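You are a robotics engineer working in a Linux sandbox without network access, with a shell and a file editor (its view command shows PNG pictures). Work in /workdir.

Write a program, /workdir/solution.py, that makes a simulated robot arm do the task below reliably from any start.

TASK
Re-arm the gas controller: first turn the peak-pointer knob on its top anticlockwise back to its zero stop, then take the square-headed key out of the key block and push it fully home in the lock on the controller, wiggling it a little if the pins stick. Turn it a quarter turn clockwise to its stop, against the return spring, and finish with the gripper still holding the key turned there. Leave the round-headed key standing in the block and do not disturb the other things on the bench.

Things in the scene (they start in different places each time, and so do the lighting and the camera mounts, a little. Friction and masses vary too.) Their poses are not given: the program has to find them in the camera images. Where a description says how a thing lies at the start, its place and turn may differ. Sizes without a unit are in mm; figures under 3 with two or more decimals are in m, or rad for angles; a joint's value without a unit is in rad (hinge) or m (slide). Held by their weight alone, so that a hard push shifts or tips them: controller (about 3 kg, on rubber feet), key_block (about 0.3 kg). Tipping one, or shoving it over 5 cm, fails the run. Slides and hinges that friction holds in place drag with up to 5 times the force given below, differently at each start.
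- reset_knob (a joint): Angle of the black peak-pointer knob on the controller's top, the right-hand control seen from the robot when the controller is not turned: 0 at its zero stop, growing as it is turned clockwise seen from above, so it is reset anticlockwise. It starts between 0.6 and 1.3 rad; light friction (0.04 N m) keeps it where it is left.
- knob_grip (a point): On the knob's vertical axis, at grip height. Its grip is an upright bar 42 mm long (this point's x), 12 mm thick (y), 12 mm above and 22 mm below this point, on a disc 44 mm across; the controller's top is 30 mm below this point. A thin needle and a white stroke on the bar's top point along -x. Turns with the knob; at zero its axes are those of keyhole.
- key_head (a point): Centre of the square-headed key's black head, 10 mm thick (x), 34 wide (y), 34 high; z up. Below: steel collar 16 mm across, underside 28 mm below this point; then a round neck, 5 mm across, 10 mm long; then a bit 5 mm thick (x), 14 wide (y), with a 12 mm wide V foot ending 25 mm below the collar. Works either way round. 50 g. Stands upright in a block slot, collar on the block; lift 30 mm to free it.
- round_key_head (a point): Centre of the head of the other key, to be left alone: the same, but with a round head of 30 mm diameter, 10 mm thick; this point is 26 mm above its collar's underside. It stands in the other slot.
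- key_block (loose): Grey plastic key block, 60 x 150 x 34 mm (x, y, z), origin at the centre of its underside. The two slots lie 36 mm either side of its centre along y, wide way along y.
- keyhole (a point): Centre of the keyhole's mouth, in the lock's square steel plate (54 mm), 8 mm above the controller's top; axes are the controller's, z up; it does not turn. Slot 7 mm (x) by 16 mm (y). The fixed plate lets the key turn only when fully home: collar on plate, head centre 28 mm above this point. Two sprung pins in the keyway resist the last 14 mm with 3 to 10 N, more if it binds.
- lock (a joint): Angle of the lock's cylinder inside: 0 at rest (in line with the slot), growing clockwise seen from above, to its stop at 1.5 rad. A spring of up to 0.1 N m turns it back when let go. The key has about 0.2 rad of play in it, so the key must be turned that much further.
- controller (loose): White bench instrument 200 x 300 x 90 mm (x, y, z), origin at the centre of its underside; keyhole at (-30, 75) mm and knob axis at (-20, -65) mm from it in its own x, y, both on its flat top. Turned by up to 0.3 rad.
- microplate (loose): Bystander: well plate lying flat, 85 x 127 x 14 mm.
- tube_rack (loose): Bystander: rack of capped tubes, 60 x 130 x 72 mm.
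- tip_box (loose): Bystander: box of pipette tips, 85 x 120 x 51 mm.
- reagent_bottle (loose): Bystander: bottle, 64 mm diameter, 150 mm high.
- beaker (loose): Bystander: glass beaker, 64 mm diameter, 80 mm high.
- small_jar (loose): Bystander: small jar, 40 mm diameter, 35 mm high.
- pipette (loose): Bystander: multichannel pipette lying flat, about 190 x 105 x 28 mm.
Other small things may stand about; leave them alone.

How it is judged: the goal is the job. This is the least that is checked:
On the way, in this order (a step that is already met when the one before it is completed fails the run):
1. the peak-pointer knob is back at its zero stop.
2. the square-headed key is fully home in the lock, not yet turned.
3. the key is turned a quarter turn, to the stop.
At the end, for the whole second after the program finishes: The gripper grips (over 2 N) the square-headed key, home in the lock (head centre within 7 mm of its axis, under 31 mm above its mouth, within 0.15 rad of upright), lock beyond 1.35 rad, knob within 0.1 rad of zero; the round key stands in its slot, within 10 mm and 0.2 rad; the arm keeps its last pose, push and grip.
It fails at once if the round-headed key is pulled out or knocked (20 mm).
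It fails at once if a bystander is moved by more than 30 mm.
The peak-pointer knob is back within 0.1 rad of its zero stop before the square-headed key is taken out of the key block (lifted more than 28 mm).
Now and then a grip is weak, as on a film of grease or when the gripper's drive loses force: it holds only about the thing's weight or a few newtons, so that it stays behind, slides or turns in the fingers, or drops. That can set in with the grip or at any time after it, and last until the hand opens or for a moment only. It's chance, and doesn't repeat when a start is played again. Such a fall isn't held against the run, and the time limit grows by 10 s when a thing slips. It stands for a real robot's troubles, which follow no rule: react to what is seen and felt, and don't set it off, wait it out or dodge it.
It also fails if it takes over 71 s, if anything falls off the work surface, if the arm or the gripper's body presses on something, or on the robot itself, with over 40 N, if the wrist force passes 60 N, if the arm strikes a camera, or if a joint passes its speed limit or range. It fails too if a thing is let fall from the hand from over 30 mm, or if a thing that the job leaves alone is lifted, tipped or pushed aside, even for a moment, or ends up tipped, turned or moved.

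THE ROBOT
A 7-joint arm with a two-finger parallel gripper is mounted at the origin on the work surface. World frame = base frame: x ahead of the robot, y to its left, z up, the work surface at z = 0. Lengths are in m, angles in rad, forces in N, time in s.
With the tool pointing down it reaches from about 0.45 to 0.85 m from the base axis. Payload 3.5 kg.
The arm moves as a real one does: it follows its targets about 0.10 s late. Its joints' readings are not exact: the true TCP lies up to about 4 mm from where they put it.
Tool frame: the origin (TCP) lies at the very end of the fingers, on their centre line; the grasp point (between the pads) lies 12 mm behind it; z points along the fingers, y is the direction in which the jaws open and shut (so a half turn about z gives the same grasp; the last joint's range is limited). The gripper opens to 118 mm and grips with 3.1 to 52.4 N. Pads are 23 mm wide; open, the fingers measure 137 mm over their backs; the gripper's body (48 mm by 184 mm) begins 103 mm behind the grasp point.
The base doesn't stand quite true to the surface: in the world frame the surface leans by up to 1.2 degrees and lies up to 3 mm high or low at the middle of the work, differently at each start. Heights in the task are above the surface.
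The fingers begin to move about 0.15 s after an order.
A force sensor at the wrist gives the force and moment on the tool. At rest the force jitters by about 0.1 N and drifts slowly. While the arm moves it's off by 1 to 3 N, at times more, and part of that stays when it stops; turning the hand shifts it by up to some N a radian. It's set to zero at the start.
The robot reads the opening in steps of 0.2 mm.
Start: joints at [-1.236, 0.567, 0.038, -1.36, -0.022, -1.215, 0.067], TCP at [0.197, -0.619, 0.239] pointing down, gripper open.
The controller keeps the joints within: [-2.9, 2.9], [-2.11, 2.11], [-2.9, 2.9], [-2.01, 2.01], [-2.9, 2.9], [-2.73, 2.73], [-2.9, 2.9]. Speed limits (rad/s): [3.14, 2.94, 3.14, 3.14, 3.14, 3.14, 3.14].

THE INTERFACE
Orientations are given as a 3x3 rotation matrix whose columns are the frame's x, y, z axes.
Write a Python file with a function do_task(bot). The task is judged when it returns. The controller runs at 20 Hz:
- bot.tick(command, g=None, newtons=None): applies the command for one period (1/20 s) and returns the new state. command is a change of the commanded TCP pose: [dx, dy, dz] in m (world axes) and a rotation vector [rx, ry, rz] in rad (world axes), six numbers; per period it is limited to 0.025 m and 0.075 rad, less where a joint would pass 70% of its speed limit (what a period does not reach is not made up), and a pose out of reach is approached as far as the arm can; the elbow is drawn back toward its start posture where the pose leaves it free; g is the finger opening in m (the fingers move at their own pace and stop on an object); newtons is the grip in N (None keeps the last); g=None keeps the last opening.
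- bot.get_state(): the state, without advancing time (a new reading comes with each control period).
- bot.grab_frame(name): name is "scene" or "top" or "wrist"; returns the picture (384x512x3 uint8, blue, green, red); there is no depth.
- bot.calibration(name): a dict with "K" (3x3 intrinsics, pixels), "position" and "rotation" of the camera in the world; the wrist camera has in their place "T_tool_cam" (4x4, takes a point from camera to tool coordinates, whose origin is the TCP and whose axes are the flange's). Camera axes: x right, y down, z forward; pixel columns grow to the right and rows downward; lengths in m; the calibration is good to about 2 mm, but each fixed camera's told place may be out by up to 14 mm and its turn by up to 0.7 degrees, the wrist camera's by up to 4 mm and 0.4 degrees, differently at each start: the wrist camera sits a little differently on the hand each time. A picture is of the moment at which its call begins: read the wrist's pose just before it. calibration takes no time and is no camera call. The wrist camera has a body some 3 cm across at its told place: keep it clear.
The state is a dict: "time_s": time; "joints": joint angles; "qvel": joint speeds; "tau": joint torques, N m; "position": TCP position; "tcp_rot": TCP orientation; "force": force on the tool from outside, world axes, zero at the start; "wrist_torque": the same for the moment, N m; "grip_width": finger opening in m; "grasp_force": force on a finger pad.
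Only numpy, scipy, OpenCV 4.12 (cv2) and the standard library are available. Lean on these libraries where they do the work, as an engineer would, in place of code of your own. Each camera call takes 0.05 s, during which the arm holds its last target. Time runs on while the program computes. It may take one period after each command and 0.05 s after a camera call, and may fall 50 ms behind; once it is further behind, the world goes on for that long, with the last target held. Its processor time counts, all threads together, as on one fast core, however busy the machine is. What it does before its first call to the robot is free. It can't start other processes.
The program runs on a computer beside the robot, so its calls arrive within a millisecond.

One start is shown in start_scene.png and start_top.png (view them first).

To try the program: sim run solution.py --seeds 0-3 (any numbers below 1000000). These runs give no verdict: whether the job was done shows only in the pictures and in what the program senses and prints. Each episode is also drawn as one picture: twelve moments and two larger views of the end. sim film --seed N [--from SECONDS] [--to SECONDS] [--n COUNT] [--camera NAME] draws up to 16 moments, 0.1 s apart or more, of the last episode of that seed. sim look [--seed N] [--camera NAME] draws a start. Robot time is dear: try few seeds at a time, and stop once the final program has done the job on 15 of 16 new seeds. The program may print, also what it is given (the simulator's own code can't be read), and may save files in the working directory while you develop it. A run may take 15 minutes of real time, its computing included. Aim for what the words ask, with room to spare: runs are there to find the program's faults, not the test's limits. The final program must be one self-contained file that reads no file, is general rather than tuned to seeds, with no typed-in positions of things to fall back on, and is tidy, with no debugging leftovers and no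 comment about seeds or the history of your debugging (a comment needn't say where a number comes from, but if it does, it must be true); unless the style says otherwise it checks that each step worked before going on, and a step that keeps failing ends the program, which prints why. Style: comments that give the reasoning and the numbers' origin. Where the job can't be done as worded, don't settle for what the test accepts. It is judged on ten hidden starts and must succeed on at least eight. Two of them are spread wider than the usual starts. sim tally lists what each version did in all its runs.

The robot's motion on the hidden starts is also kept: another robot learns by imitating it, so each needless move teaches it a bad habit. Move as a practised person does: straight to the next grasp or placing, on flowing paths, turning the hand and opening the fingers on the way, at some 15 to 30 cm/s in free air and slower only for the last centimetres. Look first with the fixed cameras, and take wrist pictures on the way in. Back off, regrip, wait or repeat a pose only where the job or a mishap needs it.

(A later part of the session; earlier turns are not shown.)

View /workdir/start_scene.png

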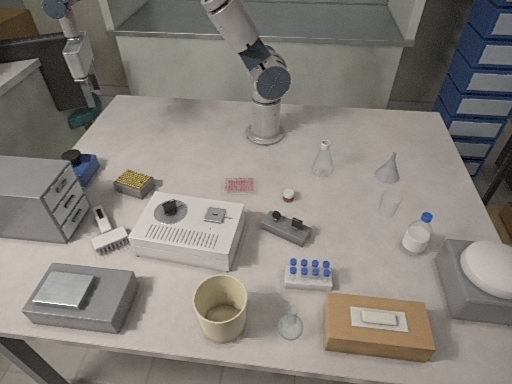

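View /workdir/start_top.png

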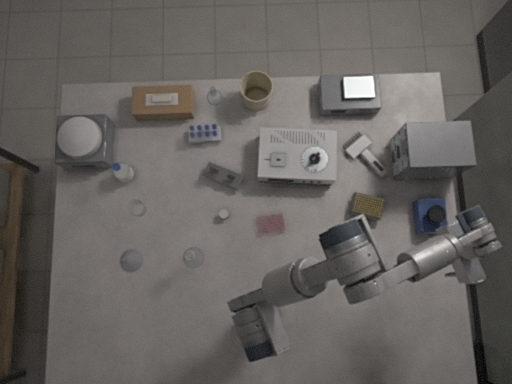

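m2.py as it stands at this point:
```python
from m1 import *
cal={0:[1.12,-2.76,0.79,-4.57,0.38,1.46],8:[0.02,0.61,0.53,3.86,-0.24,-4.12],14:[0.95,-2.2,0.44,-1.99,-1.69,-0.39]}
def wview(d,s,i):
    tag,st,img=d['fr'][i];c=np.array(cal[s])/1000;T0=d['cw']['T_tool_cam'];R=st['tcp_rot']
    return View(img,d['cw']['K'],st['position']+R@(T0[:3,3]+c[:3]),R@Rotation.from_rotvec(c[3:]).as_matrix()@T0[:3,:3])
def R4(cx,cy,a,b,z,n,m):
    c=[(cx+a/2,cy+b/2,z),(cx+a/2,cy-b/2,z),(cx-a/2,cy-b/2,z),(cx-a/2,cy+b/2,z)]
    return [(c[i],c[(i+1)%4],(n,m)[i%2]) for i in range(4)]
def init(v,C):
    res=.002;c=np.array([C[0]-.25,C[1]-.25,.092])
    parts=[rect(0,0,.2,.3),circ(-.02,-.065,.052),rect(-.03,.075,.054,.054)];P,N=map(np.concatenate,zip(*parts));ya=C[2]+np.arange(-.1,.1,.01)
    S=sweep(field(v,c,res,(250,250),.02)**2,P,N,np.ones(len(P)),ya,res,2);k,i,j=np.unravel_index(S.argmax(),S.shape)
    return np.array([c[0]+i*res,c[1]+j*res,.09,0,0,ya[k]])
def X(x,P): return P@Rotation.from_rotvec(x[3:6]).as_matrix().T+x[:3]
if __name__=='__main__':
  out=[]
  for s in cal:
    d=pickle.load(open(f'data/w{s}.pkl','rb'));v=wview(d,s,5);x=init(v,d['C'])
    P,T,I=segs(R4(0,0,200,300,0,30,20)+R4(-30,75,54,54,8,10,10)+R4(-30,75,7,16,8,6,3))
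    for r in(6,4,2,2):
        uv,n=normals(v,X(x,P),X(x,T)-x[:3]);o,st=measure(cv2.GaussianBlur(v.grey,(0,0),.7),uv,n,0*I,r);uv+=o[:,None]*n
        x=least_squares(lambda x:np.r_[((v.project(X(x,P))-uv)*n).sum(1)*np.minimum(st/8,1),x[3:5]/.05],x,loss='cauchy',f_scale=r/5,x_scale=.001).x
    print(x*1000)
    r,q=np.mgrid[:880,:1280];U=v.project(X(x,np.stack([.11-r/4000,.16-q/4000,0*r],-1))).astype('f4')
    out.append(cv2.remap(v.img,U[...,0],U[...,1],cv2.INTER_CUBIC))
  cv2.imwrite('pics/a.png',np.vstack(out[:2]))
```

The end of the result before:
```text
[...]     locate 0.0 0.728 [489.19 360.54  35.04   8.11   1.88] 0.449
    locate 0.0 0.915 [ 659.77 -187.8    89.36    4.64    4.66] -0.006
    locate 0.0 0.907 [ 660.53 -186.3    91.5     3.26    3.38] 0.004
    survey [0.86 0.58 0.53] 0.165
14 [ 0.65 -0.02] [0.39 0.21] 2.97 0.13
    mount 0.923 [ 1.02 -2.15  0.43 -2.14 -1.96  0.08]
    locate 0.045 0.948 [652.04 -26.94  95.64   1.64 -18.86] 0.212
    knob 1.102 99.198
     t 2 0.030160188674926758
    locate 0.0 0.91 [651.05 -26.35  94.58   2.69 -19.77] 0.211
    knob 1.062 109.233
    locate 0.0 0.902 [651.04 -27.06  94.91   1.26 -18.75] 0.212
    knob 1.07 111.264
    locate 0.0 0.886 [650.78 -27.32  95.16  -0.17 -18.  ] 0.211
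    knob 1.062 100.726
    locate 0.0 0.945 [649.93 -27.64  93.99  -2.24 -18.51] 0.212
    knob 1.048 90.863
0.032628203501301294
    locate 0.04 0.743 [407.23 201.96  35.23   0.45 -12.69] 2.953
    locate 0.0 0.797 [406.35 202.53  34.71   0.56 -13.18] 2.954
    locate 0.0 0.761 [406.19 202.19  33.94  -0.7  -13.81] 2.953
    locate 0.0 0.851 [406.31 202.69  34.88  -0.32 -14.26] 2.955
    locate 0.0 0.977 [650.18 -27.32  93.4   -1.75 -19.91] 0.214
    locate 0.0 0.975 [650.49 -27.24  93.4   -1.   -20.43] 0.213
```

```bash
cd /workdir; cat > p_motion.py <<'E'


# -------------------------------------------------------------------------------------- motion

DT = 0.05
SPEED = 0.28      # cruising speed in free air
TURN_RATE = 1.25  # leaves room for corrections under the limit of 0.075 rad a period
RAMP = 0.45       # time to reach cruising speed
LAG = 0.11        # how late the arm follows, from logged moves
DOWN = pose(rotation=np.diag([1.0, -1.0, -1.0]))
XY, Z, LEAN, YAW = slice(0, 2), 2, slice(3, 5), 5


def coordinates(tool):
    """A tool pose as (x, y, z, lean about x, lean about y, yaw), in which moves can be added."""
    axis = np.cross(UP, -tool[:3, 2])
    sine = np.linalg.norm(axis)
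    lean = axis * np.arctan2(sine, -tool[2, 2]) / max(sine, 1e-12)
    yaw = yaw_of(pose(rotation=turn(-lean)) @ tool @ DOWN)
    ahead = np.arctan2(tool[1, 3], tool[0, 3])  # the last joint's range is centred on this yaw
    return np.r_[tool[:3, 3], lean[:2], ahead + (yaw - ahead + np.pi) % (2 * np.pi) - np.pi]


def tool_pose(c):
    return pose(c[:3], turn(np.r_[c[LEAN], 0]), c[YAW]) @ DOWN


def along(index, amount):
    change = np.zeros(6)
    change[index] = amount
    return change


def progress(time, duration):
    """Share of a move done at `time`: a steady cruise between two raised-cosine ramps."""
    time, ramp = np.clip(time, 0, duration), min(RAMP, duration / 2)
    if time > duration / 2:
        return 1 - progress(duration - time, duration)
    if time > ramp:
        return (time - ramp / 2) / (duration - ramp)
    return (time - ramp / np.pi * np.sin(np.pi * time / ramp)) / 2 / (duration - ramp)


def travel_time(change):
    cruise = max(np.linalg.norm(change[:3]) / SPEED, np.linalg.norm(change[3:]) / TURN_RATE)
    return cruise + RAMP if cruise > RAMP else max(2 * np.sqrt(cruise * RAMP), 0.25)


class Arm:
    """Drives the tool along a sum of overlapping smooth moves.

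    Moves add up, so corners are rounded, and a correction from a picture blends into the move
    under way with no stop.
    """

    def __init__(self, bot):
        self.bot = bot
        self.state = bot.get_state()
        calibration = bot.calibration("wrist")
        self.intrinsics = calibration["K"]
        self.mount = calibrate_mount(bot.grab_frame("wrist"), calibration, self.width)
        self.commanded = self.tool
        self.goal = coordinates(self.tool)  # where all the moves under way will end
        self.moves = []                     # (start time, duration, change)
        self.clock = 0.0
        self.trim = np.zeros(6)
        self.in_contact = False
        self.opening = self.squeeze = None
        self.tare()

    @property
    def tool(self):
        return pose(self.state["position"], self.state["tcp_rot"])

    @property
    def width(self):
        return self.state["grip_width"]

    @property
    def force(self):
        return self.state["force"] - self.zero["force"]

    @property
    def twist(self):
        return self.state["wrist_torque"][2] - self.zero["wrist_torque"][2]

    @property
    def time_left(self):
        return max([start + duration - self.clock for start, duration, _ in self.moves] + [0])

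    def tare(self):
        self.zero = self.state

    def reference(self, time):
        return self.goal - sum(change * (1 - progress(time - start, duration))
                               for start, duration, change in self.moves)

    def move_by(self, change, duration=None, delay=0.0):
        self.moves.append((self.clock + delay, duration or travel_time(change), change))
        self.goal = self.goal + change

    def move_to(self, tool, duration=None):
        self.move_by(coordinates(tool) - self.goal, duration)

    def arc_to(self, tool, height, rise_first):
        """Rise to `height`, cross, and sink to `tool`; cross only after a rise of `rise_first`."""
        target = coordinates(tool)
        up, down = along(Z, height - self.goal[Z]), along(Z, target[Z] - height)
        across = target - self.goal - up - down
        start = 0.0
        while progress(start, travel_time(up)) * up[Z] < min(rise_first, up[Z]):
            start += DT
        self.move_by(up)
        self.move_by(across, delay=start)
        self.move_by(down, max(travel_time(down), 0.8), max(start + travel_time(across) - RAMP, start))

    def halt(self):
        self.goal, self.moves = self.reference(self.clock), []

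    def fingers(self, opening, squeeze=None):
        self.opening, self.squeeze = opening, squeeze

    def step(self, lead=0.0):
        """One control period."""
        if self.in_contact:
            # Give way to sideways force beyond what the sensor's error of up to 3 N explains.
            excess = self.force[XY] - np.clip(self.force[XY], -2, 2)
            self.trim[XY] += np.clip(0.02 * MM * excess, -0.3 * MM, 0.3 * MM)
        else:
            # Joint friction leaves the tool 2 to 3 mm off its target; integrate that away.
            error = self.reference(self.clock - LAG) - coordinates(self.tool)
            self.trim += 0.15 * np.clip(error, -0.003, 0.003)
        self.clock += DT
        self.moves = [move for move in self.moves if move[0] + move[1] > self.clock - LAG]
        change = difference(self.commanded, tool_pose(self.reference(self.clock + lead) + self.trim))
        change /= max(1, np.linalg.norm(change[:3]) / 0.0245, np.linalg.norm(change[3:]) / 0.074)
        self.commanded = displaced(self.commanded, change)
        self.state = self.bot.tick(change, self.opening, self.squeeze)
        LOG(self)

    def run(self, leave=0.0):
        """Follow the moves until only `leave` seconds of them are left."""
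        while self.time_left > leave + 1e-6:
            self.step()

    def wait(self, longest, until=lambda: False):
        for _ in range(round(longest / DT)):
            if until():
                break
            self.step()
        return until()

    def look(self):
        """A wrist picture.  The call holds the target for a period, so aim half a period ahead."""
        self.step(lead=DT / 2)
        self.state = self.bot.get_state()
        view = View(self.bot.grab_frame("wrist"), self.intrinsics, self.tool @ self.mount)
        for solid in hand_solids(self.width):
            view.hide(self.tool, solid)
        view.tool = self.tool
        self.clock += DT
        self.state = self.bot.get_state()
        return view


def fixed_view(bot, name):
    told = bot.calibration(name)
    return View(bot.grab_frame(name), told["K"], pose(told["position"], np.array(told["rotation"])))
E
cat > p_task.py <<'E'

GRASP = pose((0,0,-0.012)) @ DOWN
def do_task(bot):
    C, B, lead = survey(fixed_view(bot,'top'), fixed_view(bot,'scene'))
    C0=C
    arm = Arm(bot)
    ang=.95
    kg=lambda: C@KNOB_GRIP@pose(yaw=-ang)@GRASP
    arm.fingers(.05,25)
    arm.arc_to(raised(kg(),.04),arm.goal[Z],0); arm.run(.85)
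    v=arm.look(); C=locate_controller(v,C,.045); ang=knob_angle(v,C) or ang
    arm.move_to(raised(kg(),.04),.6); arm.run(.35)
    v=arm.look(); C=locate_controller(v,C); ang=knob_angle(v,C)
    arm.move_to(raised(kg(),.04)); arm.move_to(kg(),.7); arm.run()
    DBG('close'); arm.fingers(0,25); arm.wait(.15); arm.tare(); arm.in_contact=True
    arm.wait(1,lambda:arm.state['grasp_force']>18)
    DBG('turn'); arm.move_by(along(YAW,ang-.02)); arm.move_by(along(YAW,.1),.6,arm.time_left-.3)
    while arm.time_left>0 and arm.twist>-.35: arm.step()
    arm.halt(); arm.fingers(.04)
    v=arm.look(); C=locate_controller(v,C); knob_angle(v,C)
    arm.wait(1,lambda:arm.width>.018); arm.in_contact=False
    DBG('go')
    B=pose(B[:3,3]+C[:3,3]-C0[:3,3],C[:3,:3],yaw_of(B)-yaw_of(C));B[2,3]-=apply(inverse(C),B[:3,3])[2]+.056
    side=pose(yaw=np.pi/2*np.sign(np.cos(yaw_of(B))))
    bg=lambda:B@KEY_IN_BLOCK@side@GRASP
    arm.arc_to(raised(bg(),.045),arm.goal[Z]+.05,.024); arm.run(.9)
    B=locate_block(arm.look(),B,.04); arm.move_to(raised(bg(),.045),.6); arm.run(.35)
    B=locate_block(arm.look(),B); arm.move_to(raised(bg(),.045)); arm.move_to(bg(),.75); arm.run()
    DBG('close'); arm.fingers(0,45); arm.wait(.15); arm.tare(); arm.in_contact=True
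    arm.wait(1,lambda:arm.state['grasp_force']>30)
    arm.look()
    DBG('lift');arm.in_contact=False
    hg=lambda:C@KEY_HOME@pose(yaw=np.pi/2)@GRASP
    arm.arc_to(raised(hg(),.035),hg()[2,3]+.055,.05); arm.run(1.2); arm.look(); arm.run(.5)
    C=locate_controller(arm.look(),C); arm.move_to(raised(hg(),.035)); arm.run(.15)
    C=locate_controller(arm.look(),C); arm.move_to(raised(hg(),.035)); 
    DBG('insert'); arm.move_by(along(Z,-.039),1.5); arm.tare()
    while arm.time_left>0 and arm.force[2]<20:
        arm.step(); arm.in_contact=arm.tool[2,3]-hg()[2,3]<.02
    arm.halt(); arm.wait(.2)
    DBG('home',(arm.tool[:3,3]-hg()[:3,3])*1000,arm.force); locate_controller(arm.look(),C)
    if arm.tool[2,3]-hg()[2,3]>.004: return
    arm.move_by(along(YAW,-1.6)); arm.move_by(along(YAW,-.25),1.,arm.time_left-.3)
    while arm.time_left>0 and arm.twist<.35: arm.step()
    arm.halt();DBG('end',yaw_of(arm.tool@DOWN)-yaw_of(hg()@DOWN)); arm.wait(.5); arm.look()
E
cat > p_dev.py <<'E'

import pickle,hashlib,traceback
np.set_printoptions(precision=2,suppress=True,linewidth=200)
REC=dict(fr=[],log=[],msg=[])
class Proxy:
    def __init__(s,b): s.b=b
    def __getattr__(s,n): return getattr(s.b,n)
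    def grab_frame(s,n):
        st=s.b.get_state();im=s.b.grab_frame(n);REC['fr'].append((n,st,im));return im
def DBG(*a):
    t=BOT.get_state()['time_s'];m=' '.join(str(round(float(x),3) if isinstance(x,(float,np.floating)) else x) for x in a);REC['msg'].append((t,m));print('%.2f'%t,m)
def LOG(a): REC['log'].append((a.state,a.reference(a.clock-LAG),a.trim.copy(),a.force,a.twist));REC['mount']=a.mount
_do=do_task
def do_task(bot):
    global BOT;BOT=bot
    REC['cal']={n:bot.calibration(n) for n in('top','scene','wrist')};h=hashlib.md5(REC['cal']['top']['position'].tobytes()).hexdigest()[:6]
    p=Proxy(bot)
    try:_do(p)
    except Exception: print(traceback.format_exc())
    for n in('wrist','scene','top'):p.grab_frame(n)
    pickle.dump(REC,open(f'/workdir/data/r_{h}.pkl','wb'));print('H',h)
E
cat > go.sh <<'E'
cd /workdir; cat p_vision.py p_motion.py p_task.py p_dev.py $2 > dev.py; sim run dev.py --seeds $1 > out.txt; cat out.txt >> all.txt
python3 - <<'F'
import re,os
t=open('out.txt').read();print(t)
for s,h in re.findall(r'seed (\d+): (?:(?!\nseed \d+:).)*?H (\w{6})\n',t,re.S): os.rename(f'data/r_{h}.pkl',f'data/r{s}.pkl')
F
E
cat > show.py <<'E'
import sys,pickle,numpy as np
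exec(open('p_vision.py').read()+open('p_motion.py').read())
np.set_printoptions(precision=1,suppress=True,linewidth=200,floatmode='fixed',sign=' ')
R=pickle.load(open(f'data/r{sys.argv[1]}.pkl','rb'));a,b,k=map(float,sys.argv[2:5]);L=[]
for s,ref,trim,f,tw in R['log'][::int(k)]:
    c=coordinates(pose(s['position'],s['tcp_rot']))
    L.append((s['time_s'],'z%.1f yaw%.3f e%s tr%s F%s tw%.2f w%.1f g%.1f'%(c[2]*1000,c[5],((c-ref)*1000)[[0,1,2,5]],trim[:3]*1000,f,tw,s['grip_width']*1000,s['grasp_force'])))
for t,m in sorted(L+R['msg'],key=lambda x:x[0]):
    if a<=t<=b:print('%.2f'%t,m)
f=[cv2.putText(x[2].copy(),'%.2f'%x[1]['time_s'],(5,20),0,.7,(0,0,255),2) for x in R['fr'][3:] if a<=x[1]['time_s']<=b][:20]
if f:
    f+=[f[0]*0]*(-len(f)%4);cv2.imwrite('pics/a.png',np.vstack([np.hstack(f[i:i+4]) for i in range(0,len(f),4)]))
E
bash go.sh 0; python3 show.py 0 2 30 2
```

View /workdir/pics/a.png

```text
seed 0: ran (17.24 s, 0.14 s of it while the program computed)
  peaks (forces smoothed over 0.04 s; joint_speed as a share of its limit): {'wrist_N': 49.83, 'joint_speed': 0.35}
  printed:
    0.24 survey [0.9  0.65 0.64] 0.134
    0.29 mount 1.0 [ 1.17 -2.66  0.8  -4.49  0.25  2.  ]
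    2.34 locate 0.045 0.991 [ 645.45 -198.45   94.31   22.96    0.34] -0.153
    2.34 knob 0.811 104.037
    2.84 locate 0.0 0.897 [ 644.59 -198.71   94.11   22.95   -1.48] -0.156
    2.84 knob 0.818 99.352
    3.54 close
    3.94 turn
    5.19 locate 0.0 0.919 [ 644.2  -199.67   94.33   19.31   -4.95] -0.16
    5.19 knob -0.001 88.157
    5.34 go
    7.29 locate 0.04 0.721 [527.45 162.78  39.58  21.7    1.23] -0.148
    7.84 locate 0.0 0.762 [527.43 162.24  41.37  21.66   2.54] -0.148
    8.59 close
    9.04 lift
    11.09 locate 0.0 0.94 [ 643.66 -199.08   92.38   17.44   -6.41] -0.158
    11.44 locate 0.0 0.935 [ 643.72 -198.96   92.91   17.66   -7.7 ] -0.159
    11.44 insert
    12.89 home [0.48 0.16 1.23] [-3.63  3.07 34.72]
    12.99 locate 0.0 0.887 [ 643.78 -199.19   92.51   18.31   -8.1 ] -0.16
    15.19 end -1.797
    H 453280
seed 0 drawn, picture: /workdir/pics/film_22_0.png
1 run

2.04 z238.6 yaw-1.167 e[-0.2  0.0  0.8  0.3] tr[-1.2 -3.1 -2.7] F[ 0.9  0.3 -0.4] tw0.00 w50.0 g0.0
2.14 z238.2 yaw-1.160 e[-0.1 -0.2  0.4  0.4] tr[-1.1 -3.1 -2.9] F[-1.3  1.0  0.2] tw0.01 w50.0 g0.0
2.24 z238.0 yaw-1.153 e[-0.1 -0.3  0.3  0.4] tr[-1.1 -3.0 -3.0] F[ 0.1 -0.7  0.2] tw-0.00 w50.0 g0.0
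2.34 locate 0.045 0.991 [ 645.45 -198.45   94.31   22.96    0.34] -0.153
2.34 knob 0.811 104.037
2.39 z237.5 yaw-1.140 e[ 1.2  0.7 -0.3  3.4] tr[-1.3 -3.0 -3.1] F[ 0.6  0.5 -0.7] tw0.01 w50.0 g0.0
2.49 z234.4 yaw-1.133 e[-1.3 -2.0 -1.1  3.8] tr[-1.3 -2.9 -3.0] F[-0.9  0.3  0.3] tw0.00 w50.0 g0.0
2.59 z223.4 yaw-1.110 e[-2.7 -0.7 -3.1 10.0] tr[-0.9 -2.4 -2.5] F[-1.0  0.6  0.9] tw-0.00 w50.0 g0.0
2.69 z207.4 yaw-1.067 e[ 1.3 -2.1 -2.3 12.5] tr[-0.3 -2.1 -1.6] F[ 0.3  0.3  0.4] tw0.01 w50.0 g0.0
2.79 z187.3 yaw-1.015 e[ 2.6 -0.3 -1.4 10.2] tr[-0.8 -1.6 -1.0] F[ 0.4  0.9 -0.9] tw0.01 w50.0 g0.0
2.84 locate 0.0 0.897 [ 644.59 -198.71   94.11   22.95   -1.48] -0.156
2.84 knob 0.818 99.352
2.94 z162.5 yaw-0.969 e[ 1.7  1.3  0.7  1.5] tr[-1.5 -1.9 -0.6] F[ 0.3  0.5 -0.2] tw0.01 w50.0 g0.0
3.04 z152.8 yaw-0.963 e[ 1.5  1.6  0.4  3.6] tr[-2.0 -2.3 -0.9] F[-0.5  0.3  0.4] tw0.01 w50.0 g0.0
3.14 z145.8 yaw-0.966 e[ 0.7 -0.3 -0.3  7.2] tr[-2.4 -2.7 -0.9] F[-0.4  0.3  0.4] tw0.01 w50.0 g0.0
3.24 z136.7 yaw-0.973 e[-1.1 -3.2 -0.7  1.0] tr[-2.5 -2.4 -0.8] F[-0.1 -0.3  0.6] tw0.00 w50.0 g0.0
3.34 z124.9 yaw-0.978 e[-2.8 -4.7 -1.2 -4.4] tr[-2.0 -1.5 -0.5] F[-0.4 -0.8 -0.6] tw0.00 w50.0 g0.0
3.44 z115.3 yaw-0.980 e[-3.3 -4.5 -1.3 -6.1] tr[-1.2 -0.6 -0.2] F[-0.7 -0.1 -0.0] tw0.00 w50.0 g0.0
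3.54 z111.2 yaw-0.978 e[-2.2 -2.7 -0.5 -4.5] tr[-0.3  0.3  0.2] F[-0.3  0.0 -1.1] tw0.01 w50.0 g0.0
3.54 close
3.64 z110.9 yaw-0.976 e[-1.1 -0.9  0.2 -2.1] tr[ 0.3  1.0  0.2] F[-0.7 -0.1 -0.7] tw-0.00 w50.0 g0.0
3.74 z110.9 yaw-0.974 e[-0.5  0.5  0.3 -0.3] tr[ 0.4  1.1  0.2] F[-0.1  0.0 -0.1] tw0.00 w44.9 g0.0
3.84 z111.0 yaw-0.973 e[-0.4  1.1  0.3  0.5] tr[ 0.4  1.1  0.2] F[ 0.1  0.0 -0.0] tw-0.01 w24.9 g0.0
3.94 z111.0 yaw-0.973 e[-1.0  0.8  0.4  0.6] tr[ 0.4  1.1  0.2] F[-3.1  1.8 -0.4] tw0.16 w11.8 g25.0
3.94 turn
4.04 z111.1 yaw-0.972 e[-1.1  0.9  0.4  1.2] tr[ 0.4  1.1  0.2] F[ 0.5 -1.8 -3.3] tw0.11 w11.8 g25.0
4.14 z111.1 yaw-0.964 e[-1.1  0.9  0.4  5.5] tr[ 0.4  1.1  0.2] F[-0.0 -2.3 -3.8] tw-0.19 w11.8 g25.0
4.24 z111.1 yaw-0.931 e[-1.1  0.9  0.4 11.0] tr[ 0.4  1.1  0.2] F[-2.2 -4.0 -2.1] tw-0.18 w11.8 g25.0
4.34 z110.9 yaw-0.856 e[-1.0  0.7  0.2 16.8] tr[ 0.2  1.0  0.2] F[-14.4   1.9  15.8] tw-0.16 w11.8 g25.0
4.44 z110.8 yaw-0.747 e[-1.1  0.5  0.2 19.0] tr[-0.3  1.1  0.2] F[-15.2   2.1  25.2] tw-0.16 w11.8 g25.0
4.54 z110.9 yaw-0.625 e[-1.4  0.4  0.3 17.3] tr[-0.8  1.1  0.2] F[-7.6 -0.6 16.8] tw-0.17 w11.8 g25.0
4.64 z110.9 yaw-0.501 e[-1.6  0.2  0.3 16.7] tr[-1.0  1.1  0.2] F[-7.3 -1.6 18.0] tw-0.16 w11.8 g25.0
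4.74 z111.0 yaw-0.380 e[-1.7 -0.0  0.3 13.2] tr[-1.2  1.1  0.2] F[-7.7 -2.9 18.3] tw-0.15 w11.8 g25.0
4.84 z111.0 yaw-0.279 e[-1.8 -0.2  0.3  5.1] tr[-1.5  1.0  0.2] F[-7.6 -2.9 17.8] tw-0.15 w11.8 g25.0
4.94 z111.0 yaw-0.209 e[-1.9 -0.3  0.3  0.1] tr[-1.7  1.0  0.2] F[-6.6 -2.6 18.1] tw-0.14 w11.8 g25.0
5.04 z111.0 yaw-0.162 e[-1.9 -0.4  0.3 -1.0] tr[-1.9  1.0  0.2] F[-6.8 -3.2 17.3] tw-0.15 w11.8 g25.0
5.14 z111.0 yaw-0.129 e[ -1.9  -0.4   0.3 -22.7] tr[-2.0  0.9  0.2] F[-7.0 -2.7 16.3] tw-0.68 w12.0 g25.6
5.19 locate 0.0 0.919 [ 644.2  -199.67   94.33   19.31   -4.95] -0.16
5.19 knob -0.001 88.157
5.29 z110.6 yaw-0.108 e[-0.7 -0.3 -0.0 -1.5] tr[-2.2  0.9  0.2] F[-0.6 -0.6 -0.5] tw0.01 w17.3 g0.0
5.34 go
5.39 z110.4 yaw-0.105 e[-0.3  1.0 -0.2  1.1] tr[-2.2  0.9  0.2] F[-1.1  0.2 -0.5] tw0.01 w35.1 g0.0
5.49 z110.3 yaw-0.106 e[-1.5  0.8 -0.4  0.5] tr[-2.0  0.6  0.3] F[-0.9 -0.8  0.2] tw0.00 w39.4 g0.0
5.59 z113.4 yaw-0.106 e[-3.9  1.4 -1.7  0.4] tr[-1.5  0.3  0.5] F[-2.2  0.2 -1.1] tw-0.00 w40.0 g0.0
5.69 z128.3 yaw-0.106 e[-3.7  1.2  0.2  0.4] tr[-0.6 -0.1  0.9] F[-0.6 -0.2  1.0] tw0.00 w40.0 g0.0
5.79 z147.1 yaw-0.104 e[-1.4  0.4  1.8  1.9] tr[ 0.2 -0.4  0.7] F[-0.5 -1.9  1.3] tw0.00 w40.0 g0.0
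5.89 z158.9 yaw-0.090 e[-0.2  0.6  1.6  6.3] tr[ 0.5 -0.5  0.2] F[-2.1 -1.8  0.5] tw0.00 w40.0 g0.0
5.99 z163.6 yaw-0.051 e[ 1.3 -0.1  3.0  9.3] tr[ 0.2 -0.6 -0.5] F[ 1.1 -0.8  1.4] tw0.00 w40.0 g0.0
6.09 z162.1 yaw0.014 e[-2.0 -1.3  1.4  7.1] tr[ 0.1 -0.5 -1.2] F[-0.6 -0.9 -0.1] tw0.00 w40.0 g0.0
6.19 z161.4 yaw0.100 e[-2.0 -0.7  0.8  4.2] tr[ 0.8 -0.1 -1.6] F[-1.6 -2.0  0.5] tw0.01 w40.0 g0.0
6.29 z161.5 yaw0.192 e[-0.8  1.0  0.8  2.6] tr[ 1.3 -0.0 -1.8] F[-2.7 -2.5  1.0] tw0.01 w40.0 g0.0
6.39 z161.3 yaw0.284 e[-0.1  2.0  0.6  0.6] tr[ 1.5 -0.4 -2.1] F[-1.3 -1.1 -0.3] tw0.01 w40.0 g0.0
6.49 z161.1 yaw0.378 e[ 0.1  1.4  0.4  0.1] tr[ 1.5 -1.0 -2.2] F[-2.7 -1.1 -1.5] tw0.02 w40.0 g0.0
6.59 z160.8 yaw0.471 e[ 0.2  0.9  0.2 -0.3] tr[ 1.5 -1.4 -2.3] F[-1.8 -2.2 -1.2] tw0.02 w40.0 g0.0
6.69 z160.7 yaw0.565 e[ 0.3  0.5  0.1 -0.5] tr[ 1.4 -1.6 -2.4] F[ 1.4 -1.4  0.9] tw0.02 w40.0 g0.0
6.79 z160.7 yaw0.659 e[ 0.3  0.2  0.0 -0.5] tr[ 1.3 -1.7 -2.4] F[-1.3 -2.4 -0.4] tw0.01 w40.0 g0.0
6.89 z160.6 yaw0.753 e[ 0.3  0.1 -0.0 -0.5] tr[ 1.2 -1.8 -2.4] F[-1.0 -2.3  1.7] tw0.02 w40.0 g0.0
6.99 z160.6 yaw0.847 e[ 0.3  0.0 -0.0 -0.4] tr[ 1.1 -1.8 -2.4] F[-0.6 -2.3  0.8] tw0.02 w40.0 g0.0
7.09 z160.6 yaw0.941 e[ 0.3 -0.0 -0.0 -0.3] tr[ 1.0 -1.8 -2.4] F[-1.7 -1.4  1.1] tw0.02 w40.0 g0.0
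7.19 z160.6 yaw1.035 e[ 0.3 -0.1 -0.0 -0.2] tr[ 0.9 -1.8 -2.4] F[-1.2 -1.6  1.5] tw0.02 w40.0 g0.0
7.29 locate 0.04 0.721 [527.45 162.78  39.58  21.7    1.23] -0.148
7.34 z160.6 yaw1.177 e[ 0.2  1.5 -0.1  1.3] tr[ 0.9 -2.0 -2.4] F[ 0.6 -1.5  0.4] tw0.02 w40.0 g0.0
7.44 z160.9 yaw1.265 e[ 0.9 -1.8  0.4 -4.3] tr[ 0.7 -2.0 -2.3] F[-1.6 -0.5 -0.4] tw0.02 w40.0 g0.0
7.54 z159.9 yaw1.343 e[ 1.5 -0.9  2.2 -6.3] tr[ 0.4 -1.5 -2.6] F[-0.7 -0.9  0.3] tw0.03 w40.0 g0.0
7.64 z151.4 yaw1.394 e[ 1.4  1.2  2.2 -6.2] tr[-0.1 -1.3 -3.3] F[-1.2 -2.0  0.3] tw0.02 w40.0 g0.0
7.74 z135.8 yaw1.418 e[ 0.6  2.2 -0.1 -3.1] tr[-0.5 -1.9 -3.8] F[-1.2 -0.9  0.5] tw0.02 w40.0 g0.0
7.84 locate 0.0 0.762 [527.43 162.24  41.37  21.66   2.54] -0.148
7.89 z111.2 yaw1.421 e[-1.0 -1.7 -3.6 -1.8] tr[-0.5 -2.2 -3.4] F[-0.3 -2.0 -0.5] tw0.01 w40.0 g0.0
7.99 z103.6 yaw1.421 e[-0.4 -2.0 -2.1 -2.1] tr[-0.2 -1.6 -2.5] F[-1.5 -2.7 -0.4] tw0.02 w40.0 g0.0
8.09 z99.4 yaw1.425 e[ 0.8 -2.9 -1.8  1.7] tr[-0.2 -0.9 -1.9] F[-0.6 -2.4  0.6] tw0.03 w40.0 g0.0
8.19 z93.8 yaw1.423 e[ 1.5 -1.7 -1.4  0.6] tr[-0.5 -0.2 -1.4] F[-0.6 -1.8  1.0] tw0.03 w40.0 g0.0
8.29 z83.2 yaw1.423 e[ 0.6 -0.7 -1.6 -0.1] tr[-0.9  0.3 -1.0] F[ 0.2 -2.4 -0.1] tw0.01 w40.0 g0.0
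8.39 z71.0 yaw1.422 e[-0.7 -0.3 -2.0 -0.3] tr[-0.9  0.5 -0.4] F[-0.7 -2.6  0.5] tw0.02 w40.0 g0.0
8.49 z62.2 yaw1.422 e[-1.4 -0.2 -1.5 -0.5] tr[-0.7  0.5  0.1] F[-0.8 -2.2 -0.1] tw0.02 w40.0 g0.0
8.59 z58.6 yaw1.423 e[-1.7 -0.2 -0.4 -0.3] tr[-0.2  0.6  0.5] F[-0.6 -2.4 -0.5] tw0.02 w40.0 g0.0
8.59 close
8.69 z58.1 yaw1.423 e[-2.5 -0.6 -0.0  0.1] tr[ 0.3  0.7  0.6] F[-0.7 -2.5 -0.0] tw0.04 w40.0 g0.0
8.79 z58.1 yaw1.423 e[-3.3 -1.1 -0.0  0.2] tr[ 0.7  0.7  0.6] F[-0.2 -0.0 -0.5] tw-0.00 w34.9 g0.0
8.89 z58.9 yaw1.423 e[-1.8 -0.6  0.7 -0.1] tr[ 0.7  0.7  0.6] F[-0.4 -0.2 -0.2] tw-0.01 w14.9 g0.0
8.99 z59.0 yaw1.422 e[-0.8 -0.1  0.8 -0.6] tr[ 0.7  0.7  0.6] F[-1.2 -0.2 -0.6] tw0.01 w9.8 g44.8
9.04 lift
9.14 z59.1 yaw1.422 e[-0.1  0.1  0.9 -0.3] tr[ 0.8  0.7  0.3] F[-0.8 -0.6 -1.0] tw0.01 w9.8 g44.8
9.24 z59.8 yaw1.422 e[ 0.9  0.7  0.9 -0.5] tr[ 0.8  0.7  0.0] F[-1.2 -0.7 -1.4] tw-0.01 w9.8 g44.8
9.34 z64.6 yaw1.422 e[ 0.3  0.6 -0.9 -0.6] tr[ 0.5  0.4 -0.1] F[ 0.6  0.0 -3.0] tw-0.02 w9.8 g44.8
9.44 z81.6 yaw1.422 e[-0.1  0.3  0.4 -0.4] tr[ 0.5  0.3  0.1] F[-0.5  0.5 -0.5] tw-0.01 w9.8 g44.8
9.54 z106.9 yaw1.423 e[ 0.6  0.5  2.0 -0.1] tr[ 0.5  0.2 -0.1] F[ 0.2  0.1 -2.6] tw-0.00 w9.8 g44.8
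9.64 z133.8 yaw1.424 e[ 1.4  0.5  2.2  0.7] tr[ 0.3  0.1 -0.7] F[ 1.6 -1.4  0.3] tw-0.01 w9.8 g44.8
9.74 z155.6 yaw1.429 e[ 1.2  1.8  1.1  6.1] tr[-0.2 -0.1 -1.4] F[-0.5  0.8  0.0] tw-0.00 w9.8 g44.8
9.84 z168.4 yaw1.432 e[ 0.8  2.3 -0.5 10.1] tr[-0.5 -0.8 -1.6] F[-0.8  1.6  0.6] tw-0.00 w9.8 g44.8
9.94 z172.7 yaw1.431 e[ 0.7  0.8 -1.6  9.7] tr[-0.7 -1.3 -1.3] F[-1.0  1.8 -1.4] tw-0.00 w9.8 g44.8
10.04 z174.5 yaw1.428 e[ 0.7 -0.5 -0.3  7.3] tr[-0.9 -1.5 -0.9] F[-0.2  1.3 -1.5] tw0.00 w9.8 g44.8
10.14 z176.7 yaw1.425 e[ 1.2 -1.2  2.0  5.0] tr[-1.2 -1.2 -1.0] F[ 0.1  1.0 -2.0] tw0.00 w9.8 g44.8
10.24 z176.9 yaw1.422 e[ 1.3 -1.2  2.2  3.6] tr[-1.6 -0.9 -1.7] F[-2.2  1.6 -0.1] tw-0.01 w9.8 g44.8
10.34 z176.2 yaw1.421 e[ 1.0 -0.9  1.4  3.1] tr[-1.9 -0.5 -2.3] F[-0.8  0.1 -1.9] tw0.01 w9.8 g44.8
10.49 z175.2 yaw1.418 e[ 0.2  0.6  0.5  1.5] tr[-2.3  0.1 -2.5] F[-0.4  0.3 -1.0] tw0.01 w9.8 g44.8
10.59 z175.4 yaw1.417 e[ 0.7  0.7  0.7  2.3] tr[-2.4 -0.2 -2.7] F[-0.2  0.2 -0.2] tw0.01 w9.8 g44.8
10.69 z175.2 yaw1.415 e[ 0.8 -0.3  0.4  0.8] tr[-2.7 -0.3 -2.9] F[ 1.1 -0.8  0.7] tw-0.00 w9.8 g44.8
10.79 z174.9 yaw1.413 e[ 0.7 -0.4  0.2 -0.1] tr[-2.9 -0.2 -3.0] F[-2.3 -1.9 -0.2] tw-0.00 w9.8 g44.8
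10.89 z174.2 yaw1.410 e[ 0.4  0.4 -0.3 -1.5] tr[-3.1 -0.1 -3.0] F[ 0.8 -1.3 -0.7] tw-0.00 w9.8 g44.8
10.99 z171.9 yaw1.408 e[-0.5  1.1 -1.0 -3.2] tr[-3.1 -0.3 -2.9] F[-0.1 -0.9 -0.9] tw-0.01 w9.8 g44.8
11.09 locate 0.0 0.94 [ 643.66 -199.08   92.38   17.44   -6.41] -0.158
11.14 z164.5 yaw1.406 e[-3.4  0.7 -2.6 -5.0] tr[-2.8 -0.6 -2.4] F[-0.9 -0.7 -0.9] tw-0.01 w9.8 g44.8
11.24 z161.0 yaw1.407 e[-2.7  0.1 -1.1 -3.9] tr[-1.9 -0.8 -1.7] F[-0.5  0.5 -0.8] tw-0.00 w9.8 g44.8
11.34 z157.9 yaw1.406 e[ 0.9 -2.5  1.3 -5.9] tr[-1.4 -0.7 -1.6] F[-0.1 -0.1 -0.7] tw-0.00 w9.8 g44.8
11.44 locate 0.0 0.935 [ 643.72 -198.96   92.91   17.66   -7.7 ] -0.159
11.44 insert
11.49 z153.1 yaw1.405 e[-0.6 -3.3  0.3 -7.9] tr[-1.5  0.2 -1.9] F[-0.2  0.7  0.1] tw-0.01 w9.8 g44.8
11.59 z152.3 yaw1.406 e[-0.9 -1.9 -0.4 -6.1] tr[-1.3  1.0 -1.9] F[-0.1  0.8  1.1] tw-0.01 w9.8 g44.8
11.69 z151.7 yaw1.408 e[-0.8 -0.3 -0.9 -3.9] tr[-1.0  1.5 -1.8] F[-0.1  0.2  1.4] tw-0.00 w9.8 g44.8
11.79 z150.7 yaw1.410 e[-0.6  0.7 -0.7 -2.0] tr[-0.8  1.5 -1.5] F[ 0.0  0.4  1.1] tw-0.02 w9.8 g44.8
11.89 z147.8 yaw1.411 e[-0.4  1.0 -0.8 -0.7] tr[-0.6  1.2 -1.3] F[ 0.4 -0.0  0.7] tw-0.01 w9.8 g44.8
11.99 z144.1 yaw1.412 e[-0.5  0.9 -1.1 -0.1] tr[-0.5  0.9 -1.0] F[ 0.1  0.6  0.9] tw-0.00 w9.8 g44.8
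12.09 z140.5 yaw1.412 e[-0.4  0.4 -0.9  0.1] tr[-0.3  0.7 -0.7] F[ 0.5 -0.4  0.8] tw-0.02 w9.8 g44.8
12.19 z137.0 yaw1.412 e[-0.4  0.2 -0.8 -0.2] tr[-0.2  0.6 -0.4] F[-0.1 -0.0  1.0] tw-0.01 w9.8 g44.8
12.29 z133.5 yaw1.412 e[-0.3  0.2 -0.5 -0.0] tr[-0.2  0.6 -0.4] F[-0.1  0.4  1.0] tw-0.02 w9.8 g44.8
12.39 z129.9 yaw1.412 e[-0.7  0.3 -0.4 -0.0] tr[-0.2  0.6 -0.4] F[-1.3  0.7  3.9] tw-0.02 w9.8 g44.9
12.49 z126.3 yaw1.412 e[-0.6  0.3 -0.3  0.0] tr[-0.2  0.6 -0.4] F[-1.2  1.3  7.1] tw-0.01 w9.8 g44.8
12.59 z123.0 yaw1.412 e[ 0.5  0.2  0.2  0.2] tr[-0.2  0.6 -0.4] F[-0.3  0.7  4.5] tw-0.01 w9.8 g44.8
12.69 z119.5 yaw1.412 e[ 0.5  0.2  0.3  0.2] tr[-0.2  0.6 -0.4] F[-2.0  2.3 26.4] tw0.01 w9.8 g44.9
12.79 z119.4 yaw1.412 e[ 0.5  0.2  3.2  0.6] tr[-0.2  0.6 -0.4] F[-3.6  3.6 36.9] tw0.00 w9.8 g44.9
12.89 z119.4 yaw1.412 e[ 0.5  0.2  3.2  0.6] tr[-0.3  0.7 -0.4] F[-3.6  3.1 34.7] tw0.01 w9.8 g44.9
12.89 home [0.48 0.16 1.23] [-3.63  3.07 34.72]
12.99 locate 0.0 0.887 [ 643.78 -199.19   92.51   18.31   -8.1 ] -0.16
13.04 z119.4 yaw1.412 e[ 0.5  0.2  3.2  0.5] tr[-0.4  0.7 -0.4] F[-3.1  2.8 32.1] tw0.01 w9.8 g44.9
13.14 z119.4 yaw1.411 e[ 0.4  0.2  3.3 -0.1] tr[-0.4  0.8 -0.4] F[-2.4  2.2 30.0] tw0.01 w9.8 g44.9
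13.24 z119.3 yaw1.392 e[ 0.4  0.2  3.2 -6.7] tr[-0.4  0.8 -0.4] F[-0.5  2.4 38.2] tw0.07 w9.8 g44.9
13.34 z119.3 yaw1.336 e[  0.2   0.1   3.1 -15.2] tr[-0.4  0.8 -0.4] F[  1.6   1.6  37.3] tw0.06 w9.8 g44.8
13.44 z119.2 yaw1.242 e[  0.2  -0.1   3.1 -20.0] tr[-0.4  0.8 -0.4] F[-3.4  3.8 42.4] tw0.11 w9.8 g44.9
13.54 z119.2 yaw1.124 e[  0.2  -0.2   3.0 -19.4] tr[-0.5  0.9 -0.4] F[-5.0  4.9 43.3] tw0.13 w9.8 g45.0
13.64 z119.1 yaw1.000 e[  0.2  -0.1   2.9 -18.2] tr[-0.6  1.0 -0.4] F[-5.3  4.3 42.4] tw0.14 w9.8 g44.9
13.74 z119.1 yaw0.875 e[  0.1   0.0   2.9 -17.9] tr[-0.7  1.1 -0.4] F[-5.2  4.7 42.7] tw0.14 w9.8 g44.9
13.84 z119.0 yaw0.750 e[  0.1   0.1   2.9 -17.9] tr[-0.9  1.1 -0.4] F[-4.8  4.2 42.1] tw0.15 w9.8 g44.9
13.94 z119.0 yaw0.625 e[  0.0   0.2   2.8 -18.0] tr[-1.0  1.2 -0.4] F[-4.7  4.9 41.2] tw0.15 w9.8 g44.9
14.04 z119.0 yaw0.500 e[  0.0   0.3   2.8 -18.0] tr[-1.1  1.4 -0.4] F[-3.6  5.8 40.7] tw0.15 w9.8 g44.9
14.14 z118.9 yaw0.375 e[  0.0   0.3   2.7 -18.1] tr[-1.1  1.5 -0.4] F[-3.0  6.1 39.7] tw0.16 w9.8 g44.9
14.24 z118.9 yaw0.250 e[  0.0   0.4   2.7 -18.1] tr[-1.2  1.7 -0.4] F[-2.8  5.4 39.0] tw0.17 w9.8 g44.9
14.34 z118.8 yaw0.125 e[  0.1   0.5   2.7 -18.1] tr[-1.2  1.8 -0.4] F[-2.2  5.8 39.0] tw0.16 w9.8 g44.9
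14.44 z118.8 yaw0.005 e[  0.1   0.6   2.6 -14.4] tr[-1.2  1.9 -0.4] F[-1.9  6.4 37.7] tw0.16 w9.8 g44.9
14.54 z118.8 yaw-0.093 e[ 0.1  0.6  2.6 -6.1] tr[-1.2  2.1 -0.4] F[-1.7  6.0 39.1] tw0.16 w9.8 g44.9
14.64 z118.8 yaw-0.159 e[ 0.2  0.7  2.6 -0.5] tr[-1.2  2.3 -0.4] F[-1.6  5.7 38.7] tw0.14 w9.8 g44.9
14.74 z118.8 yaw-0.201 e[ 0.2  0.7  2.6 -0.7] tr[-1.2  2.4 -0.4] F[-1.5  5.6 38.3] tw0.17 w9.8 g44.9
14.84 z118.8 yaw-0.237 e[ 0.2  0.7  2.6 -5.8] tr[-1.2  2.6 -0.4] F[-1.5  6.1 38.0] tw0.17 w9.8 g44.9
14.94 z118.8 yaw-0.279 e[ 0.2  0.7  2.6 -6.9] tr[-1.2  2.7 -0.4] F[-1.3  5.7 38.2] tw0.16 w9.8 g44.9
15.04 z118.8 yaw-0.323 e[ 0.2  0.7  2.6 -5.7] tr[-1.2  2.9 -0.4] F[-1.0  6.0 38.0] tw0.22 w9.8 g44.9
15.14 z118.8 yaw-0.366 e[ 0.2  0.9  2.6 -3.2] tr[-1.2  3.0 -0.4] F[-1.2  3.6 37.1] tw0.32 w9.8 g44.9
15.19 end -1.797
15.24 z118.8 yaw-0.402 e[  0.3   0.9   2.6  16.8] tr[-1.2  3.1 -0.4] F[  0.4   4.0  36.7] tw0.41 w9.8 g45.0
15.34 z118.8 yaw-0.417 e[ 0.3  0.9  2.6  1.4] tr[-1.2  3.2 -0.4] F[-1.1  3.6 39.8] tw0.41 w9.8 g45.0
15.44 z118.6 yaw-0.417 e[ 0.5  0.9  2.4  1.6] tr[-1.2  3.3 -0.4] F[-7.0  4.1 51.6] tw0.39 w9.8 g45.0
15.54 z118.7 yaw-0.416 e[ 0.6  0.9  2.5  2.0] tr[-1.5  3.3 -0.4] F[-9.3  3.0 46.3] tw0.39 w9.8 g45.0
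15.64 z118.7 yaw-0.416 e[ 0.4  1.0  2.5  2.0] tr[-1.7  3.3 -0.4] F[-3.0  0.7 41.1] tw0.38 w9.8 g45.0
15.74 z118.7 yaw-0.416 e[ 0.4  1.0  2.6  2.0] tr[-1.8  3.3 -0.4] F[-2.6  0.8 41.4] tw0.38 w9.8 g45.0
```

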